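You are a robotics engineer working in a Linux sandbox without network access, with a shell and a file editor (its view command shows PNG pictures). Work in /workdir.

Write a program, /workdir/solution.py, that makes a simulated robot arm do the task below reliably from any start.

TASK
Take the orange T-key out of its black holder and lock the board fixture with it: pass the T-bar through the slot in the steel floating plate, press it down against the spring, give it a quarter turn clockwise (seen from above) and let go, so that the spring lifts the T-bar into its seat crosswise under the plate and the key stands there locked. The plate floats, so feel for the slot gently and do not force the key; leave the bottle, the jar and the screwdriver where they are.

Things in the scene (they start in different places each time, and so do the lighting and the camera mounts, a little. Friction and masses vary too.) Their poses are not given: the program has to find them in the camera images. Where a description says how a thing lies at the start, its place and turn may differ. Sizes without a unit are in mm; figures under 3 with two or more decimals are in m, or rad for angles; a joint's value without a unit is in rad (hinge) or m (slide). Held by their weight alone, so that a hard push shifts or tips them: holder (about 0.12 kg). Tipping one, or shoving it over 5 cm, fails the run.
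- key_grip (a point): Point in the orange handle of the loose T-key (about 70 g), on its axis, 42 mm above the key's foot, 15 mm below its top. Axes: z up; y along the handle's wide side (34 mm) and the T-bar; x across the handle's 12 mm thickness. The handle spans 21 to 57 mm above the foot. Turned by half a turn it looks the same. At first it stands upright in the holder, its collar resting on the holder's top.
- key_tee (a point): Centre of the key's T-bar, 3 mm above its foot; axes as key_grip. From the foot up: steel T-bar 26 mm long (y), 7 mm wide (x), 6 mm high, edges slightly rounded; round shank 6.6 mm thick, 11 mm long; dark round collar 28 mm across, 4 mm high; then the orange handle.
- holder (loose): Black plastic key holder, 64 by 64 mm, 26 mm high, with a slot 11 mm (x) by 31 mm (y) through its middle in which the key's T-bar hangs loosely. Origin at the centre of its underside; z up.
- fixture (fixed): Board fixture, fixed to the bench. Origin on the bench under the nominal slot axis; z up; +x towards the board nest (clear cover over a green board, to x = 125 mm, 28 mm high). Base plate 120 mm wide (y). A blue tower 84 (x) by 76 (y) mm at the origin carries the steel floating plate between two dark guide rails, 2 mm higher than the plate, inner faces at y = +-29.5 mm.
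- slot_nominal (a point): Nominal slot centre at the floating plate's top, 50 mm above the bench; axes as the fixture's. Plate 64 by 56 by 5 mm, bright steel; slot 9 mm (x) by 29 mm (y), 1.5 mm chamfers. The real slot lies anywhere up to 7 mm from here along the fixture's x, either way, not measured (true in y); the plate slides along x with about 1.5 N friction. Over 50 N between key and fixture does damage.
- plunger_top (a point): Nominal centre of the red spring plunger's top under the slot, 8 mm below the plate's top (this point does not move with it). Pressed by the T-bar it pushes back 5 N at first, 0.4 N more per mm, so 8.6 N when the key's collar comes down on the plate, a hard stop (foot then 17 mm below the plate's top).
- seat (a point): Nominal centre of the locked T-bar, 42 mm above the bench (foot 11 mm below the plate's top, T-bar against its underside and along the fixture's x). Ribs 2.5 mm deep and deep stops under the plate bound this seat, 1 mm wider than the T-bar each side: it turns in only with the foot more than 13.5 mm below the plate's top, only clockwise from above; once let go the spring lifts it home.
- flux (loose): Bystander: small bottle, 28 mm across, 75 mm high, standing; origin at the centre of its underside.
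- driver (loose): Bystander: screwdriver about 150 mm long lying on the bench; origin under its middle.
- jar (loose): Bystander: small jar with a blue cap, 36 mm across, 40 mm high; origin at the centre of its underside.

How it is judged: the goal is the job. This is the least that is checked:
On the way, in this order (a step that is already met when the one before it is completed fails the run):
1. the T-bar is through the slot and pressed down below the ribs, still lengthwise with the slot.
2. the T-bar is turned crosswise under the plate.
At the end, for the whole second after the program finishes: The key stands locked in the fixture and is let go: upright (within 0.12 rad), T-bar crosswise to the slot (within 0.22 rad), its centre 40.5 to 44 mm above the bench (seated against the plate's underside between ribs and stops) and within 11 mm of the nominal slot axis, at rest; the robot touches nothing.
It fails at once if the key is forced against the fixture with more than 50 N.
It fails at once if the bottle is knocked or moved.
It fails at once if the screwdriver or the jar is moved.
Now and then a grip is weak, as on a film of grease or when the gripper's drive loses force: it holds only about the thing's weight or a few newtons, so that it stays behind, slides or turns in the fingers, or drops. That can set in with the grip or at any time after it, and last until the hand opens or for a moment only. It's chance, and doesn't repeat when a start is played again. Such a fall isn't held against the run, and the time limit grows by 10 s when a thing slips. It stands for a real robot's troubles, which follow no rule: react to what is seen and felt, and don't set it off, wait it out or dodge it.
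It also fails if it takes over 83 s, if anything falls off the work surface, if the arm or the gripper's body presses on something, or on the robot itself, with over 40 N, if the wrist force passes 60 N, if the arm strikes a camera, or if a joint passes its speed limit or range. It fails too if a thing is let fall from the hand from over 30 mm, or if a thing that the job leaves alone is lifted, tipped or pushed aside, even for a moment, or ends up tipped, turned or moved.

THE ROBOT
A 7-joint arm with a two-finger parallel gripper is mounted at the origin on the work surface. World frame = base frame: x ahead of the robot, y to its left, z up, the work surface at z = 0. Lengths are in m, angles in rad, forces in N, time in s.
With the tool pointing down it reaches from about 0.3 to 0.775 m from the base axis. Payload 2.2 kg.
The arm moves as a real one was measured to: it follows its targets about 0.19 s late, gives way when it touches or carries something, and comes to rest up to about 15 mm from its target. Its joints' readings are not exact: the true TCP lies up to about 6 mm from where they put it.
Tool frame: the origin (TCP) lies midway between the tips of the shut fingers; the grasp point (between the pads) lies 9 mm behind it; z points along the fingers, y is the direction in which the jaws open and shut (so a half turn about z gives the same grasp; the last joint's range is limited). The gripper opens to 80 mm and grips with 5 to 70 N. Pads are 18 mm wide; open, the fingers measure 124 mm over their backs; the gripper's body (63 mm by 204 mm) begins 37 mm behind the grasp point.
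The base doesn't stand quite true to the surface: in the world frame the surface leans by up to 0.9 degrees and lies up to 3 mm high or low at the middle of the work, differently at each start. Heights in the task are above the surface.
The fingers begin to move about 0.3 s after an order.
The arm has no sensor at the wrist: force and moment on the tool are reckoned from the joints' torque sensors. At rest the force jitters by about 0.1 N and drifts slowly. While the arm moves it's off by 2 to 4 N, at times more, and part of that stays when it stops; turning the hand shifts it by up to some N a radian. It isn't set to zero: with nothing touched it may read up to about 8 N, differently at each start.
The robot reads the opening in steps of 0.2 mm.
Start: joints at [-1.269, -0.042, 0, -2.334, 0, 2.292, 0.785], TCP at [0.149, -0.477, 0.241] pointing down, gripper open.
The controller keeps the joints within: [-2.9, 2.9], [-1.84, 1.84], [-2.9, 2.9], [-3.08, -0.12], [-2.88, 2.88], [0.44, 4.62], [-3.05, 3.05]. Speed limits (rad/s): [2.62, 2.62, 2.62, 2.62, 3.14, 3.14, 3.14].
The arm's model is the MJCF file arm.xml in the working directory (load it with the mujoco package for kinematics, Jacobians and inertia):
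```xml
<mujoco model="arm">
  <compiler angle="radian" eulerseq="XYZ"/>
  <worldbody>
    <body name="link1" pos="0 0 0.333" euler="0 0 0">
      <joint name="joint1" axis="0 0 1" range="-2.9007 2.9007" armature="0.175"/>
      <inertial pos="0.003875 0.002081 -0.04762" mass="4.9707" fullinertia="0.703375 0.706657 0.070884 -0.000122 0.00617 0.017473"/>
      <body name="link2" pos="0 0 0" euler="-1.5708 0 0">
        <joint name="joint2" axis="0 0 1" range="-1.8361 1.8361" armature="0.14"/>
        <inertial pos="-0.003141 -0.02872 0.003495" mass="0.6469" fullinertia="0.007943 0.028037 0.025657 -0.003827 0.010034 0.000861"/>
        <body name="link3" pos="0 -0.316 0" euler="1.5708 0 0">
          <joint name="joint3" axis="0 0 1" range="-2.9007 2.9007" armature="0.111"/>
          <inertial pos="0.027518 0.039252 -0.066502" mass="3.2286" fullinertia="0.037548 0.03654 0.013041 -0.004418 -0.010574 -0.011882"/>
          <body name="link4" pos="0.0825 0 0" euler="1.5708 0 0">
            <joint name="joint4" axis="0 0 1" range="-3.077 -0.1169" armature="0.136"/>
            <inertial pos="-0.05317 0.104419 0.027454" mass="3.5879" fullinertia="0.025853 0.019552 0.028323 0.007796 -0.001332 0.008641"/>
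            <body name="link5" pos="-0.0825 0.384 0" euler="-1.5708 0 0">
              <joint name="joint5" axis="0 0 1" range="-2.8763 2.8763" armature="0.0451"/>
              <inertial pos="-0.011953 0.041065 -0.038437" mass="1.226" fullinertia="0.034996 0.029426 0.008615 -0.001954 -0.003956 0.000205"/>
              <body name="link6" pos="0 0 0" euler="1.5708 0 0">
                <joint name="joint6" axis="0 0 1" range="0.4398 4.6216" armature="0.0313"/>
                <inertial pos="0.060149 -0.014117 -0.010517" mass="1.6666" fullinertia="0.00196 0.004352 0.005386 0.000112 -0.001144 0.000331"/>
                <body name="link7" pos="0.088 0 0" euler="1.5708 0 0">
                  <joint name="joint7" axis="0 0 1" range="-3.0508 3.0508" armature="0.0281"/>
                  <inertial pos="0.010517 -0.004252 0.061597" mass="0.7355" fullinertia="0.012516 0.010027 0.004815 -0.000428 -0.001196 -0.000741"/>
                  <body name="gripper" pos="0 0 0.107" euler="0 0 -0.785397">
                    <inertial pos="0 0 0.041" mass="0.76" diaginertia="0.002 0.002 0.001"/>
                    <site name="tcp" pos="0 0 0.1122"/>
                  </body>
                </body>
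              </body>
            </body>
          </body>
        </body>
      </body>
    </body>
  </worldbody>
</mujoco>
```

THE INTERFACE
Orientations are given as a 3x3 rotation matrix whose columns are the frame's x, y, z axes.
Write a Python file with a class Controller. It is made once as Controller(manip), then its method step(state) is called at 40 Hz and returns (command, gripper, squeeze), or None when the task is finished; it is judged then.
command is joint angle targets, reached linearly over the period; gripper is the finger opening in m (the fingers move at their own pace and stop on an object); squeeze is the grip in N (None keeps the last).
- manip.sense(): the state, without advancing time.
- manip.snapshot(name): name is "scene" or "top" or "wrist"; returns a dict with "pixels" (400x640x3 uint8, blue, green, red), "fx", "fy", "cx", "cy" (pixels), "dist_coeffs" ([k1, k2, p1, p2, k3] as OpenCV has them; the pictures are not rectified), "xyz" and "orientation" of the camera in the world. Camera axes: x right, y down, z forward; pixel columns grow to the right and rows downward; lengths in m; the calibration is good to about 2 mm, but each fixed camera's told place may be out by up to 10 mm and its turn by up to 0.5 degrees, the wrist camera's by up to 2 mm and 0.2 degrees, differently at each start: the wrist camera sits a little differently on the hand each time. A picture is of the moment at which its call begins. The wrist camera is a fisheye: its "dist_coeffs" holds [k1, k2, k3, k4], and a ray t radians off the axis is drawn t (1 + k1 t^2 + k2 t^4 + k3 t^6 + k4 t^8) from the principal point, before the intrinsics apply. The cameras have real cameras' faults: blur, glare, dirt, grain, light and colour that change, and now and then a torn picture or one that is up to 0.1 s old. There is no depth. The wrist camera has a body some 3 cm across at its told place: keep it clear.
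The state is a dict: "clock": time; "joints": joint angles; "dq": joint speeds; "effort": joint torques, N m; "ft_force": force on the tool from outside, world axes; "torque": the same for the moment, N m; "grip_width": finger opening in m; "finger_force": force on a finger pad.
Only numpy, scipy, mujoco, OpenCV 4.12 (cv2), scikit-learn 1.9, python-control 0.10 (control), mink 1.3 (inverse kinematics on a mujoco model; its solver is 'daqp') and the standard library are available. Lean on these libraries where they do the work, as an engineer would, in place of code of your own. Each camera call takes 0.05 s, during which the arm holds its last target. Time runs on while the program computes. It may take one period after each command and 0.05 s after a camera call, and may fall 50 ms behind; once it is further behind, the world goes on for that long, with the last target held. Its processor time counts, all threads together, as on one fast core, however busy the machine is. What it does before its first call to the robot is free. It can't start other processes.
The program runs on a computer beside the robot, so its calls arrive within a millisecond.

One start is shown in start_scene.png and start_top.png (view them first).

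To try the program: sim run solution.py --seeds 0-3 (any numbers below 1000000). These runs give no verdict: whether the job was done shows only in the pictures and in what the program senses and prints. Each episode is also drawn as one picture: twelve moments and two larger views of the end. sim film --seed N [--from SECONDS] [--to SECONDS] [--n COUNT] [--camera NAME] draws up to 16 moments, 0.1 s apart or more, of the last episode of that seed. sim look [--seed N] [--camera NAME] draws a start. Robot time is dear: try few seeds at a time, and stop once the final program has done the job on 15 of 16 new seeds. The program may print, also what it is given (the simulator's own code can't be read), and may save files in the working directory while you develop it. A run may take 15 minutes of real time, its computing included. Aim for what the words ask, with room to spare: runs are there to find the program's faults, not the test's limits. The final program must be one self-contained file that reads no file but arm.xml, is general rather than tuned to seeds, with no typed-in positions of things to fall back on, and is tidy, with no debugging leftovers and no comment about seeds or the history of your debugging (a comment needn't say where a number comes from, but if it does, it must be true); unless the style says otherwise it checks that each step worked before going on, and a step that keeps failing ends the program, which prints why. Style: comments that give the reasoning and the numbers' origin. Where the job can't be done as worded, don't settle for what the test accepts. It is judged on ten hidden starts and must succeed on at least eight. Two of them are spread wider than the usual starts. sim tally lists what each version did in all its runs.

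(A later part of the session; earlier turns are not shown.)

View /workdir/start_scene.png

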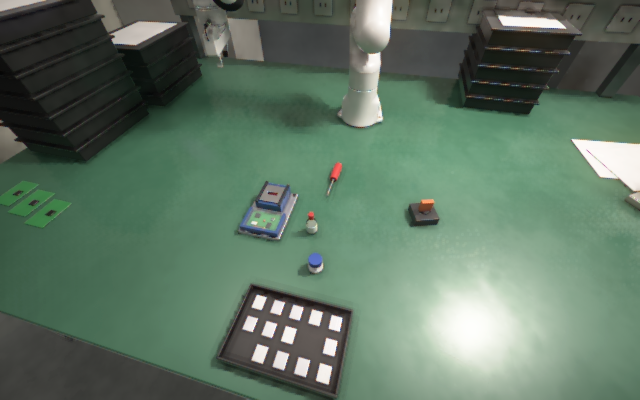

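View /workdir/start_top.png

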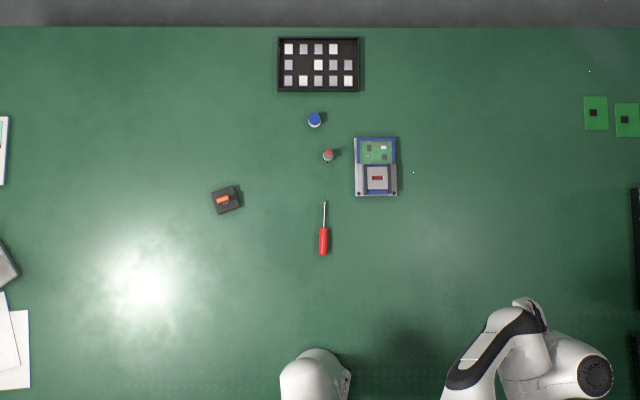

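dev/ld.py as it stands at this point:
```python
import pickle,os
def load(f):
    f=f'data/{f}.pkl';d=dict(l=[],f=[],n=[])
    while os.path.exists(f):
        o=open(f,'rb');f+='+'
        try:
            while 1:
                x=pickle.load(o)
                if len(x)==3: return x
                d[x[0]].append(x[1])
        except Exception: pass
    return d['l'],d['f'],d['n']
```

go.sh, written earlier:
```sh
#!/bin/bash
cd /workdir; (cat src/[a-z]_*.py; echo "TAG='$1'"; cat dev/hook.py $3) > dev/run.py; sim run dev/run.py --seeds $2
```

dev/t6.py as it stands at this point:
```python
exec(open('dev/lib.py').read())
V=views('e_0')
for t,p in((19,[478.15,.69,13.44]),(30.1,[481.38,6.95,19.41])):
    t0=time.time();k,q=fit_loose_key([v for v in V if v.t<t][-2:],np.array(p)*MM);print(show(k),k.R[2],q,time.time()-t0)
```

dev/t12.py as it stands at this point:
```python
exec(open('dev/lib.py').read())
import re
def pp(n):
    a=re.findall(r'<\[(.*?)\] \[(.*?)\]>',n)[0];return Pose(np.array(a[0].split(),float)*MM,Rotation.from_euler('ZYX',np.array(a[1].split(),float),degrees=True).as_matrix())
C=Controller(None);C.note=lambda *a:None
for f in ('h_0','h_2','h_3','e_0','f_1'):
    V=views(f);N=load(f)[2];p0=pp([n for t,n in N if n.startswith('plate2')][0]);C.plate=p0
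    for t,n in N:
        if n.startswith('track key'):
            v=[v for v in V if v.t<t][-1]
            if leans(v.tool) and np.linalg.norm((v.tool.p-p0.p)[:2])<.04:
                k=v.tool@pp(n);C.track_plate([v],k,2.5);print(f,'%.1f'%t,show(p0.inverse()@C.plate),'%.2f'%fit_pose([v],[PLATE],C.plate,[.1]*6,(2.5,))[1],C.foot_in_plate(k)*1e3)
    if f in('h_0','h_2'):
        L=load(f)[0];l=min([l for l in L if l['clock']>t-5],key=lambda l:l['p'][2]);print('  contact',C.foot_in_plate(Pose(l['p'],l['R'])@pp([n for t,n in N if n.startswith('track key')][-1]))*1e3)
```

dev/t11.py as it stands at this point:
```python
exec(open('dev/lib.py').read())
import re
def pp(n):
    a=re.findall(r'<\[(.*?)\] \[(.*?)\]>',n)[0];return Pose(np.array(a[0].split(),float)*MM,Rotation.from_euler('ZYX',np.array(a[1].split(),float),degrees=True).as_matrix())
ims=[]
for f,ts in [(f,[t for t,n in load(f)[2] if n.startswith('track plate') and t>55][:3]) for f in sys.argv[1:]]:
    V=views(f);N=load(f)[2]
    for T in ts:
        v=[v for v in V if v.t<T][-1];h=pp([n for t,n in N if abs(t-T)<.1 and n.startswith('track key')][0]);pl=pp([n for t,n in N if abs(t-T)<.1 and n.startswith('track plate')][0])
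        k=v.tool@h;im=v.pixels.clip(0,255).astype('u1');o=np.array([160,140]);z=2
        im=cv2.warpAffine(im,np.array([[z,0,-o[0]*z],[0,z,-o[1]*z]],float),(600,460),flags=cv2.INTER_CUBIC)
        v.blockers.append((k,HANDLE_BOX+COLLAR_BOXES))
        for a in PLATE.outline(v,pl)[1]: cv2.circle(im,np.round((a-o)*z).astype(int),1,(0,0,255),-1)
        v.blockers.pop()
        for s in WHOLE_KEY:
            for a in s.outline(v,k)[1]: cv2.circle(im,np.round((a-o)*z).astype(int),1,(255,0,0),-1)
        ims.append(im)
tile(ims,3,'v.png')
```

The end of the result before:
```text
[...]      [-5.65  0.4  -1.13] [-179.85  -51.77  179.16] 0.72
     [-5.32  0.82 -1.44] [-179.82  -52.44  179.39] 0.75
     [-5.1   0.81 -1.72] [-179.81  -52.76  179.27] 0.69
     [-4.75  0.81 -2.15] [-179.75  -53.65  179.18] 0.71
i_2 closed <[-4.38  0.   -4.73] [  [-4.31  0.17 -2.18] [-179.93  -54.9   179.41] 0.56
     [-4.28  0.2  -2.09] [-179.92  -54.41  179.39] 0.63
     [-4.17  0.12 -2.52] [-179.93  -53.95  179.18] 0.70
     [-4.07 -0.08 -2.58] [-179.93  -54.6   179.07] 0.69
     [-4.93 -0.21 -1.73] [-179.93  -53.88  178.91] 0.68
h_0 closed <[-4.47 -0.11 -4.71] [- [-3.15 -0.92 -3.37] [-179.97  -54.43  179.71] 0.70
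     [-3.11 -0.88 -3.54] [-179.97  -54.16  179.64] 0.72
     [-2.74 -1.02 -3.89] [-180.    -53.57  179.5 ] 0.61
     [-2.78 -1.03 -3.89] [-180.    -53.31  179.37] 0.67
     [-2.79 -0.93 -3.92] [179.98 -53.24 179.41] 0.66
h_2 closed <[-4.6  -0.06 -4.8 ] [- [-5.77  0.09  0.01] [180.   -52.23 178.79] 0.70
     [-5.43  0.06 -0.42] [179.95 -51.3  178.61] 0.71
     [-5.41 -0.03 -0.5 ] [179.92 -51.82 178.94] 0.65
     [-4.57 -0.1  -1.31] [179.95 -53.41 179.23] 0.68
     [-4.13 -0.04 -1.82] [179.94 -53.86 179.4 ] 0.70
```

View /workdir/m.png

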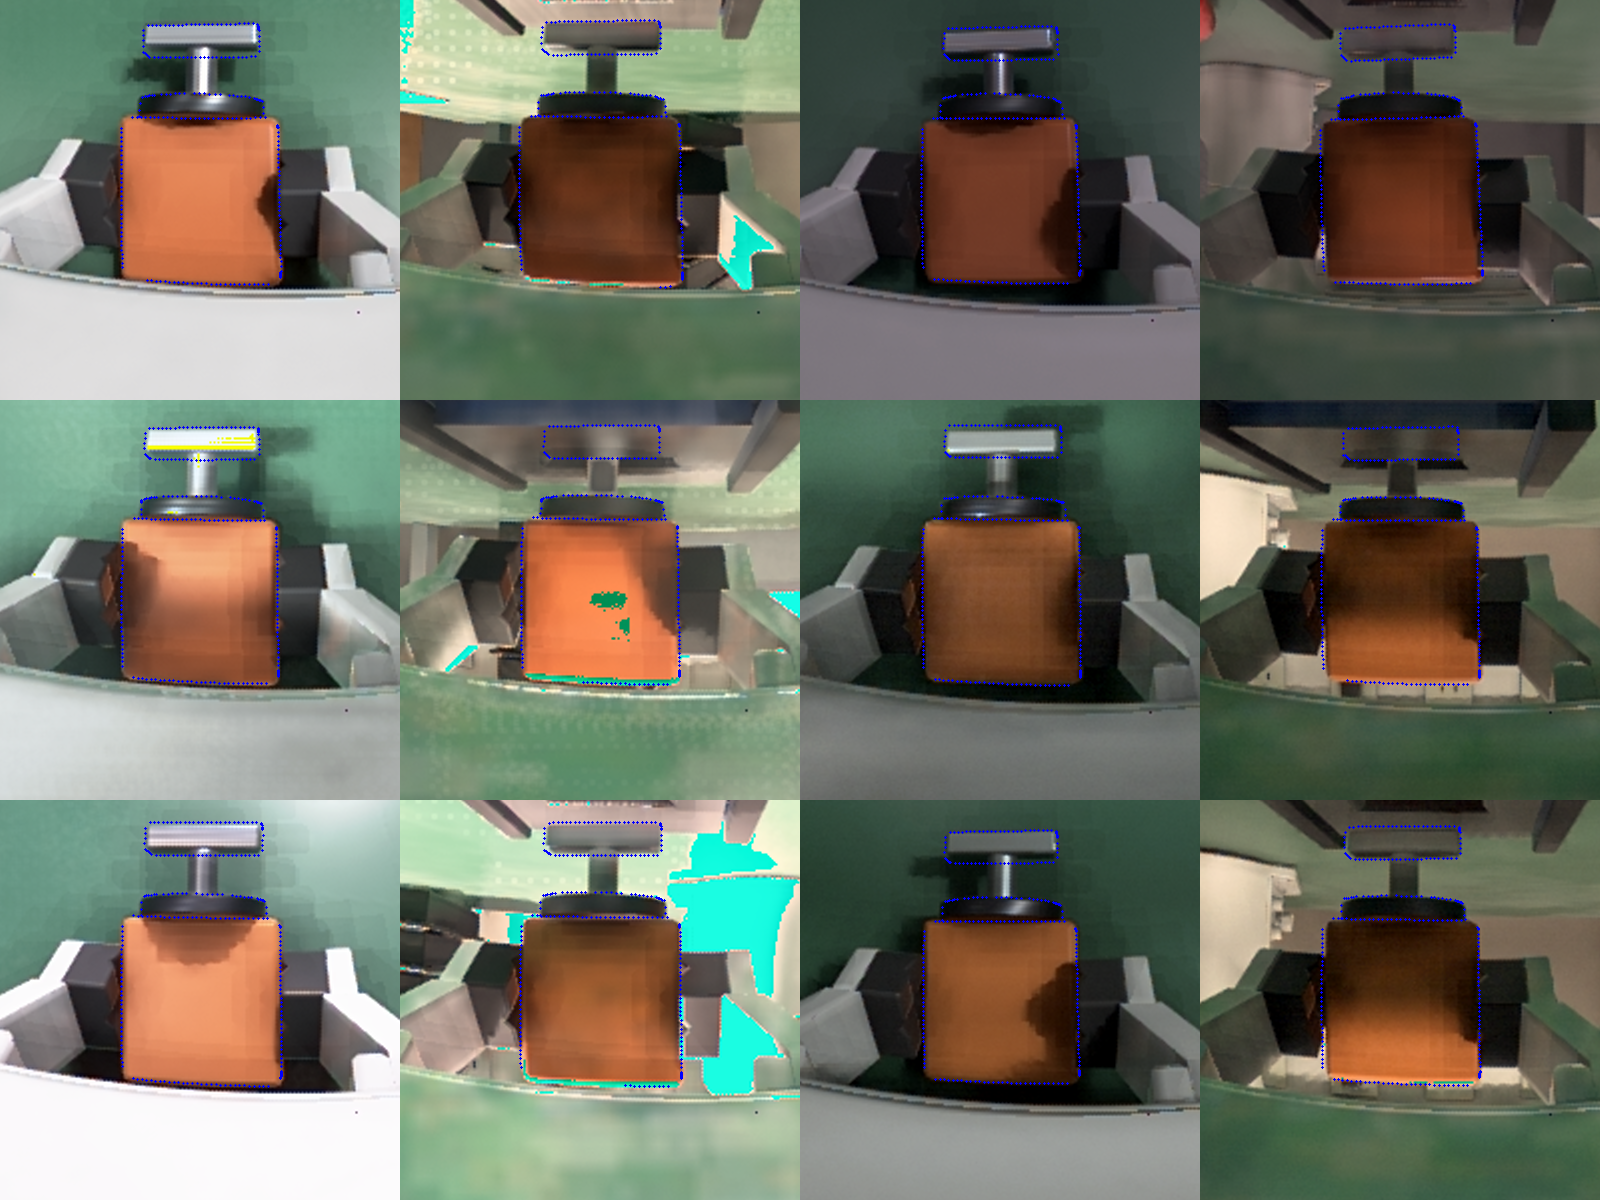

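```bash
cd /workdir; cat > dev/t16.py <<'E'
exec(open('dev/lib.py').read())
import re
def pp(n):
    a=re.findall(r'<\[(.*?)\] \[(.*?)\]>',n)[0];return Pose(np.array(a[0].split(),float)*MM,Rotation.from_euler('ZYX',np.array(a[1].split(),float),degrees=True).as_matrix())
for f in sys.argv[1:]:
  L,_,N=load(f);T=[t for t,n in N if n.startswith('track plate') and t>50]
  for t0,t1 in zip(T,T[1:]+[99]):
    h=pp([n for t,n in N if t<=t0 and n.startswith('track key')][-1]);pl=pp([n for t,n in N if t<=t0 and n.startswith('track plate')][-1])
    ls=[l for l in L if t0<l['clock']<t1];l=min(ls,key=lambda l:l['p'][2]);print(f,'%.1f'%t0,pl.inverse().apply((Pose(l['p'],l['R'])@h).apply(FOOT))*1e3,'%.1f'%l['push'],l['ft_force']-ls[0]['ft_force'])
E
python dev/t16.py i_3 i_4 i_1 i_0 i_2
```

```text
i_3 60.4 [ 0.22  0.26 -0.27] 5.3 [-0.14  0.88 10.92]
i_3 63.7 [ 0.5  -0.   -0.28] 2.6 [-0.38 -0.97  8.64]
i_3 67.6 [ 2.23 -0.14 -0.09] 6.0 [-0.92  0.23  7.55]
i_3 71.0 [-2.33 -0.11 -0.28] 6.3 [0.68 1.3  8.9 ]
i_3 74.4 [-0.38  3.46 -0.97] 6.2 [ 0.22 -0.32  8.61]
i_3 78.0 [ 0.04 -3.01 -0.37] 5.7 [-0.33 -1.16  9.66]
i_3 81.0 [ 4.64  0.11 -0.01] 4.6 [0.4  0.43 6.08]
i_4 73.1 [-0.14  0.35 -0.78] 5.7 [1.43 1.8  9.56]
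i_4 76.4 [-0.57  0.32 -0.81] 6.3 [-0.05  0.84 10.11]
i_4 80.5 [ 2.12  0.65 -0.73] 7.5 [-0.27  1.87  8.22]
i_4 84.5 [-2.32 -0.08 -0.96] 5.6 [-1.16  1.21  8.89]
i_4 88.2 [-0.4   3.54 -0.65] 7.4 [ 0.66  1.99 10.66]
i_4 92.3 [-0.89 -1.43  6.61] 0.0 [ 0.2  -0.87  0.7 ]
i_1 64.7 [ -0.63   0.32 -12.79] 3.0 [0.64 0.31 6.2 ]
i_1 69.7 [-0.55  0.21 -8.  ] 0.0 [-0.41 -0.9  -4.02]
i_1 76.6 [-0.35 28.14 -4.12] 8.0 [-1.58 -0.81 14.78]
i_1 82.0 [ -0.18  -0.79 -15.78] 8.0 [-4.77 -1.72  1.78]
i_1 84.7 [ -0.64   0.21 -16.17] 8.0 [-0.56 -0.37 -0.4 ]
i_0 63.7 [ -0.66   0.55 -11.96] 4.6 [ 1.6  -0.24  6.37]
i_0 68.6 [-1.43  1.38 -8.48] 0.0 [ 0.67 -0.49 -2.42]
i_0 75.4 [  0.81  27.91 -11.5 ] 10.2 [-1.87 -0.64 17.97]
i_0 81.3 [  0.52  -0.34 -19.  ] 8.0 [-0.01  0.04 -0.03]
i_2 62.3 [ -0.39   0.77 -12.51] 4.3 [-2.11 -0.12  4.75]
i_2 66.3 [ 1.46 -0.44 -7.56] 0.0 [ 0.53 -1.57 -3.2 ]
i_2 72.7 [ 1.01 26.54 -7.51] 7.9 [-2.4   4.33 22.83]
i_2 78.1 [  0.29  -0.7  -17.26] 8.0 [ 0.01 -0.04 -0.05]
i_2 80.3 [ -0.8   -0.13 -17.55] 8.0 [ 0.04 -0.15  0.13]
```

```bash
cd /workdir; python - <<'E'
import sys;sys.path.insert(0,'dev')
from ld import load
L,_,N=load('i_3');T=[t for t,n in N if n.startswith('track plate') and t>50]
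print([round(min([l for l in L if a<l['clock']<b],key=lambda l:l['p'][2])['clock'],2) for a,b in zip(T,T[1:])])
E
sim film --seed 40 --from 62.6 --to 73.3 --n 4 --camera wrist
```

```text
[62.49, 66.55, 69.81, 73.19, 76.75, 79.93]
picture: /workdir/pics/part_2_40.png
```

```bash
cd /workdir; wc -l src/*; cat src/a_head.py src/b_view.py src/c_fit.py
```

```bash
cd /workdir; cat src/d_arm.py
```

```bash
cd /workdir; cat src/e_ctl.py; cat dev/go.sh dev/hook.py dev/inj.py
```

View /workdir/pics/part_2_40.png

```text
  148 src/a_head.py
  128 src/b_view.py
  210 src/c_fit.py
  161 src/d_arm.py
  668 src/e_ctl.py
 1315 total
"""Take the T-key from its holder and lock the board fixture with it.

A fixed camera gives rough places; the wrist camera then fits the edges of the floating plate and
of the key's handle. Key and slot are last measured in one and the same wrist picture, so the errors
of the camera mount and of the joint readings drop out. Heights in the slot are found by feel.

After every release the key is looked for afresh and the next step follows from where it is. That one
loop covers all that a weak grip can leave behind: a key still in the holder, half turned in the
slot, or lying on the bench.
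"""
from collections import deque

import cv2
import mink
import mujoco
import numpy as np
from scipy.optimize import least_squares
from scipy.spatial.transform import Rotation

cv2.setNumThreads(1)

MM = 1e-3
DEG = np.pi / 180
DT = 1 / 40
UP = np.array([0.0, 0.0, 1.0])

# Sizes from the task. A key's pose is that of its handle's centre, a plate's that of the slot's mouth.
HANDLE_HALF = np.array([6, 17, 18]) * MM
FOOT = np.array([0, 0, -39]) * MM
HANDLE_IN_HOLDER = 48 * MM
PLATE_TOP = 50 * MM
PLATE_HALF = np.array([32, 28]) * MM
PLUNGER_DEPTH, SEAT_DEPTH, RIB_DEPTH, STOP_DEPTH = 8 * MM, 11 * MM, 13.5 * MM, 17 * MM


class Setback(Exception):
    """A step went wrong in a way that letting go and starting over from the key's place can mend."""


class Failure(Exception):
    """The job cannot be finished; the message says why."""


# ---------------------------------------------------------------- geometry

def wrap(angle, period=2 * np.pi):
    return (angle + period / 2) % period - period / 2


def unit(vectors):
    return vectors / np.linalg.norm(vectors, axis=-1, keepdims=True)


def rotation(vector):
    return Rotation.from_rotvec(vector).as_matrix()


def turn_z(angle):
    return rotation(angle * UP)


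def tool_down(yaw):
    """The tool pointing straight down, its x axis (the camera's side) at `yaw`."""
    return turn_z(yaw) @ np.diag([1.0, -1.0, -1.0])


def heading(vector):
    return np.arctan2(vector[1], vector[0])


def angle_between(a, b):
    return np.arccos(np.clip(a @ b, -1, 1))


def in_reach(point):
    return 0.3 < np.linalg.norm(point[:2]) < 0.775


def box_corners(low, high):
    return np.stack(np.meshgrid(*zip(low, high)), -1).reshape(-1, 3)


class Pose:
    """A position `p` and a rotation matrix `R`."""

    def __init__(self, p, R=np.eye(3)):
        self.p, self.R = np.array(p, float), np.array(R, float)

    def __matmul__(self, other):
        return Pose(self.apply(other.p), self.R @ other.R)

    def apply(self, points):
        return np.asarray(points) @ self.R.T + self.p

    def inverse(self):
        return Pose(-self.R.T @ self.p, self.R.T)

    def shifted(self, offset):
        return Pose(self.p + offset, self.R)

    def raised_to(self, z):
        return Pose(np.r_[self.p[:2], z], self.R)

    def turned_about(self, point, R):
        return Pose(point + R @ (self.p - point), R @ self.R)

    def nudged(self, delta):
        """Shifted by delta[:3] and turned in place by the rotation vector delta[3:6]."""
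        return Pose(self.p + delta[:3], rotation(delta[3:6]) @ self.R)

    def offset_to(self, other):
        """The delta with which `nudged` gives `other`."""
        return np.r_[other.p - self.p, Rotation.from_matrix(other.R @ self.R.T).as_rotvec()]

    @property
    def yaw(self):
        return heading(self.R[:, 0])


def behind(frame, boxes, eye, points):
    """Which points have one of the boxes (corner pairs in `frame`, mm) between them and the eye."""
    to_frame = frame.inverse()
    eye = to_frame.apply(eye)
    sight = to_frame.apply(points) - eye + 1e-9
    hidden = np.zeros(len(points), bool)
    for box in boxes:
        t = (np.array(box)[:, None] * MM - eye) / sight
        enter, leave = t.min(0).max(1), t.max(0).min(1)
        hidden |= (enter < leave) & (enter < 1) & (leave > 0)
    return hidden


def hand_boxes(opening):
    """The gripper's body, pads and finger roots in the tool frame (mm), from the task and pictures."""
    inner = opening / MM / 2 + 0.5
    boxes = [((-17, -102, -112), (17, 102, -45)), ((-32, -102, -112), (32, 102, -60))]
    for s in (-1, 1):
        boxes += [((-10, s * inner, -45), (10, s * (inner + 14), 0)),
                  ((-11, s * inner, -45), (11, s * (inner + 25), -16))]
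    return boxes


# The key's parts in its own frame (mm); the round collar is three crossed boxes.
HANDLE_BOX = [((-6, -17, -18), (6, 17, 18))]
T_BAR_BOX = [((-3.5, -13, -39), (3.5, 13, -33))]
COLLAR_BOXES = [((-14, -7, -22), (14, 7, -18)), ((-7, -14, -22), (7, 14, -18)), ((-11, -11, -22), (11, 11, -18))]


# ---------------------------------------------------------------- seeing

class View:
    """A calibrated picture: the median of a few frames, which removes grain and torn frames."""

    def __init__(self, frames, tool=None, opening=0.0):
        last = frames[-1]
        self.pixels = np.median([f["pixels"] for f in frames], axis=0).astype(np.float32)
        self.camera = Pose(last["xyz"], last["orientation"])
        self.K = np.array([[last["fx"], 0, last["cx"]], [0, last["fy"], last["cy"]], [0, 0, 1]])
        self.distortion = np.asarray(last["dist_coeffs"], float)
        self.lens = cv2.fisheye if len(self.distortion) == 4 else cv2
        self.tool = tool
        self.blockers = []
        if tool:
            # The fingers are set 2.5 mm wide, lest the camera's error put a held key's edges inside them.
            self.blockers.append((tool, hand_boxes(opening + 5 * MM)))
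            # The gripper's white body is always in the wrist picture and shows how warm the light is.
            # Its green is left out, as much of that is the bench's reflection.
            body = tool.apply((level_grid(np.arange(22, 28), np.arange(-20, 60)) - 62 * UP) * MM)
            blue, _, red = np.median(sample(self.pixels, self.project(body)), axis=(0, 1)) + 2
            self.pixels *= np.sqrt([red / blue, 1, blue / red])

    def project(self, points):
        local = self.camera.inverse().apply(np.reshape(points, (-1, 1, 3)))
        uv = self.lens.projectPoints(local, np.zeros(3), np.zeros(3), self.K, self.distortion)[0]
        return uv.reshape(np.shape(points)[:-1] + (2,))

    def ray(self, uv):
        flat = self.lens.undistortPoints(np.reshape(uv, (1, 1, 2)).astype(float), self.K, self.distortion)
        return unit(self.camera.R @ np.r_[flat.ravel(), 1])

    def at_height(self, ray, z):
        return self.camera.p + ray * (z - self.camera.p[2]) / ray[2]

    def sees(self, points):
        uv = self.project(points)
        seen = np.all((uv > 4) & (uv < np.array(self.pixels.shape[1::-1]) - 5), axis=1)
        for frame, boxes in self.blockers:
            seen &= ~behind(frame, boxes, self.camera.p, points)
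        return seen

    def from_above(self, centre, half, pitch):
        """The level plane through `centre` as a grid of points, and their colours."""
        xs, ys = (np.arange(-h, h, pitch) for h in half)
        # The projection is smooth, so every 8th point is projected and the rest interpolated.
        coarse = [np.arange(0, len(v) + 8, 8) * pitch + v[0] for v in (xs, ys)]
        uv = self.project(centre + level_grid(*coarse)).astype(np.float32)
        index = level_grid(np.arange(len(xs)), np.arange(len(ys)))[..., :2] / 8
        return centre + level_grid(xs, ys), sample(self.pixels, sample(uv, index))


def level_grid(xs, ys):
    return np.stack(np.meshgrid(xs, ys, [0.0]), -1)[:, :, 0]


def sample(image, uv):
    return cv2.remap(image, uv.astype(np.float32), None, cv2.INTER_LINEAR)


# Plans of things seen from above: rectangles (x from, x to, half width in y; mm) painted in order.
# The colours (blue, green, red) and the sizes that the task does not give are read off pictures.
BENCH, STEEL, BLUE, DARK = (115, 140, 85), (205, 200, 200), (170, 100, 65), (55, 55, 55)
BOARD, RED, ORANGE = (130, 180, 130), (55, 50, 180), (70, 135, 235)
FIXTURE_PLAN = [(-47, 130, 60, STEEL), (48, 130, 50, BLUE), (48, 120, 40, BOARD), (-42, 42, 38, DARK),
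                (-42, 42, 29, BLUE), (-32, 32, 28, STEEL), (-5, 5, 15, RED)]
PLATE_PLAN = [(-45, 45, 40, DARK), (-45, 45, 29, BLUE), (-32, 32, 28, STEEL), (-5, 5, 15, RED)]
HOLDER_PLAN = [(-44, 44, 44, BENCH), (-32, 32, 32, DARK), (-7, 7, 17, ORANGE)]
DRIVER_PLAN = [(-52, 52, 20, BENCH), (-38, 38, 11, RED)]
JAR_PLAN = [(-30, 30, 30, BENCH), (-16, 16, 16, BLUE)]
BOTTLE_PLAN = [(-26, 26, 26, BENCH), (-12, 12, 12, STEEL), (-8, 8, 8, RED)]


def opponent(bgr):
    """Brightness and two colour differences; brightness counts least, as glare changes it most."""
    return cv2.transform(bgr, np.array([[0.15, 0.15, 0.15], [0, -1, 1], [1, -0.5, -0.5]]))


def match_plan(view, plan, centre, half, pitch, yaws, taken=()):
    """The pose in the level plane through `centre` at which `plan` correlates best, and its score.

    `taken` lists (pose, plan) of things already found; no match is sought on top of them.
    """
    points, colours = view.from_above(centre, half, pitch)
    image = opponent(cv2.GaussianBlur(colours, (0, 0), 0.7))
    middle = np.array([(plan[0][0] + plan[0][1]) / 2, 0, 0]) * MM
    radius = int((plan[0][1] * MM - middle[0]) / pitch)
    ticks = np.arange(-radius, radius + 1) * pitch
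    points = points[radius:-radius, radius:-radius]
    free = np.ones(points.shape[:2], np.uint8)
    for pose, other in taken:
        free[covers(other[0], pose.inverse().apply(points))] = 0
    best = (-1.0, None)
    for yaw in yaws:
        local = level_grid(ticks, ticks) @ turn_z(yaw) + middle
        template = np.full(local.shape, BENCH, np.float32)
        for patch in plan:
            template[covers(patch, local)] = patch[3]
        template = opponent(cv2.GaussianBlur(template, (0, 0), 0.9))
        _, score, _, (u, v) = cv2.minMaxLoc(cv2.matchTemplate(image, template, cv2.TM_CCOEFF_NORMED), free)
        if score > best[0]:
            best = score, Pose(points[v, u] - turn_z(yaw) @ middle, turn_z(yaw))
    return best


def covers(patch, points):
    x, y = points[..., 0] / MM, points[..., 1] / MM
    return (x >= patch[0]) & (x <= patch[1]) & (abs(y) <= patch[2])


# The part of the bench in front of the robot that is searched: about the arm's reach.
WORK_CENTRE, WORK_HALF = np.array([0.52, 0.0, 0.0]), (0.36, 0.6)


def survey(view):
    """Rough poses of all things by name; the most distinct are sought first and rule out their places."""
    found, taken = {}, []
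    for name, plan, height, pitch, yaws in (("fixture", FIXTURE_PLAN, 35, 5, range(0, 360, 8)),
                                            ("driver", DRIVER_PLAN, 12, 4, range(0, 180, 8)),
                                            ("holder", HOLDER_PLAN, 48, 3.5, range(0, 180, 10)),
                                            ("jar", JAR_PLAN, 40, 4, [0]),
                                            ("bottle", BOTTLE_PLAN, 70, 4, [0])):
        centre = WORK_CENTRE + height * MM * UP
        _, found[name] = match_plan(view, plan, centre, WORK_HALF, pitch * MM, np.radians(yaws), taken)
        taken.append((found[name], plan))
    return found


class Solid:
    """A convex part whose silhouette is fitted.

    It is brighter than its surroundings in the mix of channels `contrast`; if that is None, any
    change of colour counts. `neighbours` are boxes in its frame that may hide it.
    """

    def __init__(self, vertices, contrast=None, neighbours=()):
        self.vertices, self.contrast, self.neighbours = vertices, contrast, neighbours

    def sharp(self, eye, points):
        """Which outline points can be trusted, for an eye at `eye` in the part's frame."""
        return np.ones(len(points), bool)

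    def outline(self, view, pose):
        """Visible points along the silhouette: in the part's frame, in the picture, normals, weights.

        Errors along one edge are alike, so a long edge weighs little more than a short one.
        """
        local = view.camera.inverse().apply(pose.apply(self.vertices))
        hull = cv2.convexHull((local[:, :2] / local[:, 2:]).astype(np.float32), returnPoints=False)
        corners = self.vertices[hull[:, 0]]
        sides = np.roll(corners, -1, 0) - corners
        counts = (np.linalg.norm(sides, axis=1) / MM).astype(int).clip(1) - 1
        side = np.repeat(np.arange(len(sides)), counts)
        share = np.concatenate([np.arange(1, n + 1) / (n + 1) for n in counts])
        points = corners[side] + share[:, None] * sides[side]
        uv = view.project(pose.apply(points))
        normals = unit(view.project(pose.apply(points + 0.01 * sides[side])) - uv)[:, ::-1] * (1, -1)
        normals *= np.sign(np.sum(normals * (uv - uv.mean(0)), axis=1))[:, None]
        eye = pose.inverse().apply(view.camera.p)
        hidden = behind(Pose(np.zeros(3)), self.neighbours, eye, points + 0.3 * MM * unit(eye - points))
        keep = view.sees(pose.apply(points)) & self.sharp(eye, points) & ~hidden
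        return points[keep], uv[keep], normals[keep], 8 / (counts[side][keep] + 4)


class Plate(Solid):
    """The floating plate's top. Steel is brighter in red than the blue tower and the dark rails."""

    def __init__(self):
        super().__init__(level_grid(*np.outer(PLATE_HALF, (-1, 1))).reshape(-1, 3), np.array([0, 0, 1.0]))

    def sharp(self, eye, points):
        # An end face seen from steeply above is a thin bright strip that widens the outline.
        slant = (abs(eye[0]) - PLATE_HALF[0]) / eye[2]
        return ~((points[:, 0] * np.sign(eye[0]) > PLATE_HALF[0] - 0.1 * MM) & (0.04 < slant < 0.8))


class Handle(Solid):
    """The key's handle, a box with rounded edges, in red minus blue."""

    ROUNDING = 1.5 * MM

    def __init__(self):
        corner = HANDLE_HALF - self.ROUNDING + self.ROUNDING * unit(box_corners([0] * 3, [1] * 3)[1:])
        vertices = box_corners([-1] * 3, [1] * 3)[:, None] * corner
        super().__init__(vertices.reshape(-1, 3), np.array([-1.0, 0, 1.0]), COLLAR_BOXES)

    def sharp(self, eye, points):
        # A face seen at under 14 degrees mirrors its surroundings, so its outer edge is not orange;
        # at under 2 degrees it is too thin to matter.
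        sine = (abs(eye) - HANDLE_HALF) / np.linalg.norm(eye)
        grazed = (points * np.sign(eye) > HANDLE_HALF - self.ROUNDING) & (sine > 0.04) & (sine < 0.24)
        return ~grazed.any(axis=1)


PLATE, HANDLE = Plate(), Handle()
COLLAR = Solid(np.array([(14 * np.cos(a), 14 * np.sin(a), z) for a in np.arange(12) * 30 * DEG for z in (-22, -18)]) * MM,
               neighbours=HANDLE_BOX + T_BAR_BOX)
T_BAR = Solid(box_corners(*T_BAR_BOX[0]) * MM, neighbours=HANDLE_BOX + COLLAR_BOXES)
WHOLE_KEY = [HANDLE, COLLAR, T_BAR]


def find_edges(view, solid, pose, reach):
    """Search `reach` pixels either side of the solid's outline for the step from inside to outside.

    Returns the outline's points, normals and weights where a step was found, the step's pixels,
    and the weight of all the outline in view.
    """
    points, uv, normals, weights = solid.outline(view, pose)
    if not len(points):
        return points, normals, weights, uv, 0.0
    steps = np.arange(-reach - 1, reach + 1.01, 0.25)
    lines = uv[:, None] + steps[:, None] * normals[:, None]
    along = normals[:, None, ::-1] * (1, -1)
    profile = sum(sample(view.pixels, lines + k * along) for k in (-1, 0, 1)) / 3
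    change = cv2.GaussianBlur(profile[:, :-6] - profile[:, 6:], (7, 1), 1.5)
    drop = np.linalg.norm(change, axis=2) if solid.contrast is None else change @ solid.contrast
    peak = drop[:, 1:-1].argmax(1) + 1
    before, top, after = (drop[np.arange(len(uv)), peak + k] for k in (-1, 0, 1))
    shift = steps[peak + 3] + 0.125 * (before - after) / np.minimum(before - 2 * top + after, -1e-6)
    good = (top >= before) & (top >= after) & (top > max(3, 0.2 * np.median(top)))
    return points[good], normals[good], weights[good], (uv + shift[:, None] * normals)[good], weights.sum()


def fit_pose(views, solids, guess, spread, reaches=(8, 4, 2.5, 2.5)):
    """Fit the outlines of one body's solids to the views' edges.

    `spread` says how far `guess` may be off along (mm) and about (degrees) its own axes. Returns
    the pose and its quality: the share of the visible outline that has an edge within a pixel.
    Blur and bloom move all edges outwards alike, by some 0.3 pixels; that is a seventh unknown.
    """
    scale = np.r_[np.multiply(spread, [MM] * 3 + [DEG] * 3), 0.3]

    def pose_of(x):
        return guess @ Pose(x[:3] * scale[:3], rotation(x[3:6] * scale[3:6]))

    def misfit(x):
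        pose = pose_of(x)
        return np.concatenate([np.sum((view.project(pose.apply(points)) - uv) * normals, axis=1)
                               for (view, _), (points, normals, _, uv, _) in zip(pairs, edges) if len(points)]) + x[6] * scale[6]

    def residuals(x):
        # The signed root of a Cauchy loss, so that clutter next to an edge does not pull.
        error = misfit(x) / (reach / 4)
        return np.r_[np.sign(error) * np.sqrt(weights * np.log1p(error ** 2)), x]

    pairs = [(view, solid) for view in views for solid in solids]
    x = np.zeros(7)
    for reach in reaches:
        edges = [find_edges(view, solid, pose_of(x), reach) for view, solid in pairs]
        weights = np.concatenate([e[2] for e in edges])
        if len(weights) < 12:
            return guess, 0.0
        x = least_squares(residuals, x, method="lm", xtol=1e-2, ftol=1e-2, max_nfev=40).x
    return pose_of(x), weights[abs(misfit(x)) < 1].sum() / sum(e[4] for e in edges)


def best_fit(views, solids, guesses, spread):
    """Screen many guesses with a short fit and finish the best few."""
    rough = sorted((fit_pose(views, solids, g, spread, (9, 4)) for g in guesses), key=lambda fit: -fit[1])
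    return max((fit_pose(views, solids, pose, spread) for pose, _ in rough[:3]), key=lambda fit: fit[1])


def handle_ray(view, expected):
    """The direction to the likeliest orange patch of a handle's size, or None.

    Hue tells it from the red things, and size from the orange bits on the board. Patches count
    for more the larger, the more saturated and the nearer to the `expected` point they are.
    """
    hue, saturation, value = cv2.split(cv2.cvtColor(cv2.GaussianBlur(view.pixels, (0, 0), 1), cv2.COLOR_BGR2HSV))
    mask = ((hue > 8) & (hue < 58) & (saturation > 0.22) & (value > 20)).astype(np.uint8)
    _, labels, stats, centres = cv2.connectedComponentsWithStats(cv2.morphologyEx(mask, cv2.MORPH_OPEN, np.ones((3, 3))))
    best, best_score = None, 0.0
    for label in np.flatnonzero(stats[1:, cv2.CC_STAT_AREA] > 60) + 1:
        ray = view.ray(centres[label])
        spot = view.at_height(ray, expected[2])
        area = stats[label, cv2.CC_STAT_AREA] * (np.linalg.norm(spot - view.camera.p) / view.K[0, 0] / MM) ** 2
        if ray[2] < -0.4 and 200 < area < 3500 and in_reach(spot):
            strength = min(area, 900) * saturation[labels == label].mean() ** 2
            score = strength / (0.1 + np.linalg.norm(spot - expected))
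            if score > best_score:
                best, best_score = ray, score
    return best


def triangulate(views, rays):
    across = [np.eye(3) - np.outer(ray, ray) for ray in rays]
    return np.linalg.solve(sum(across), sum(a @ view.camera.p for a, view in zip(across, views)))


def foot_evidence(views, key):
    """The mean strength of the edges where collar and T-bar would be, were the key posed so."""
    strengths = []
    for view in views:
        for solid in (COLLAR, T_BAR):
            _, uv, normals, _ = solid.outline(view, key)
            if len(uv):
                lines = sample(view.pixels, uv[:, None] + np.arange(-2, 3)[:, None] * normals[:, None])
                strengths += list(np.linalg.norm(np.diff(np.log(lines + 10), axis=1), axis=2).max(axis=1))
    return np.mean(np.minimum(strengths, 0.3)) if strengths else 0.0


# How the key lies on a level surface (its axis from the vertical, its roll; degrees): flat, on the
# collar's rim, which lifts the foot by atan(8 mm / 35 mm) = 13 degrees, or on the handle's edge.
RESTING = [(103, 0), (103, 180), (90, 90), (90, 270)]


def resting_attitude(top_heading, pitch, roll):
    return Rotation.from_euler("ZYZ", (top_heading, pitch * DEG, roll * DEG)).as_matrix()


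def fit_loose_key(views, centre, bench):
    """The pose of a key that may stand, lean or lie in any way about `centre`, and its quality."""
    spread = (5, 5, 5, 15, 15, 15)
    # Upright, leaning and flat, each at as many headings as the handle's symmetry leaves distinct.
    attitudes = [(lean, yaw) for lean, end in ((0, 180), (40, 360), (80, 360)) for yaw in range(0, end, 36)]
    box, _ = best_fit(views, [HANDLE], [Pose(centre, Rotation.from_euler("yz", a, degrees=True).as_matrix())
                                      for a in attitudes], spread)
    # The handle's face is nearly square: collar and T-bar tell at which side the foot is.
    options = [Pose(box.p, box.R @ rotation(np.array([k * np.pi / 2, 0, 0]))) for k in range(4)]
    options = [key for key in options if key.apply(FOOT)[2] > bench - 10 * MM]
    fits = [fit_pose(views, [HANDLE], key, spread) for key in options] or [(box, 0.0)]
    key, quality = max(fits, key=lambda fit: fit[1] * foot_evidence(views, fit[0]))
    if key.R[2, 2] > 0.5:
        return key, quality
    # The handle's outline fixes a lying key's tilt poorly. Collar and T-bar are in view now and help,
    # and an attitude in which the key can rest is preferred unless it fits clearly worse.
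    free, free_quality = fit_pose(views, WHOLE_KEY, key, spread, (4, 2.5, 2.5))
    for pitch, roll in RESTING:
        R = resting_attitude(heading(key.R[:, 2]), pitch, roll)
        if np.linalg.norm(key.offset_to(Pose(key.p, R))[3:]) < 35 * DEG:
            spread = np.r_[3, 3, 3, np.where(abs(R[2]) > 0.7, 5, 0.7)]
            resting, _ = fit_pose(views, [HANDLE], Pose(key.p, R), spread)
            resting, resting_quality = fit_pose(views, WHOLE_KEY, resting, spread, (4, 2.5, 2.5))
            if resting_quality > free_quality - 0.15:
                return resting, quality
    return free, quality
```

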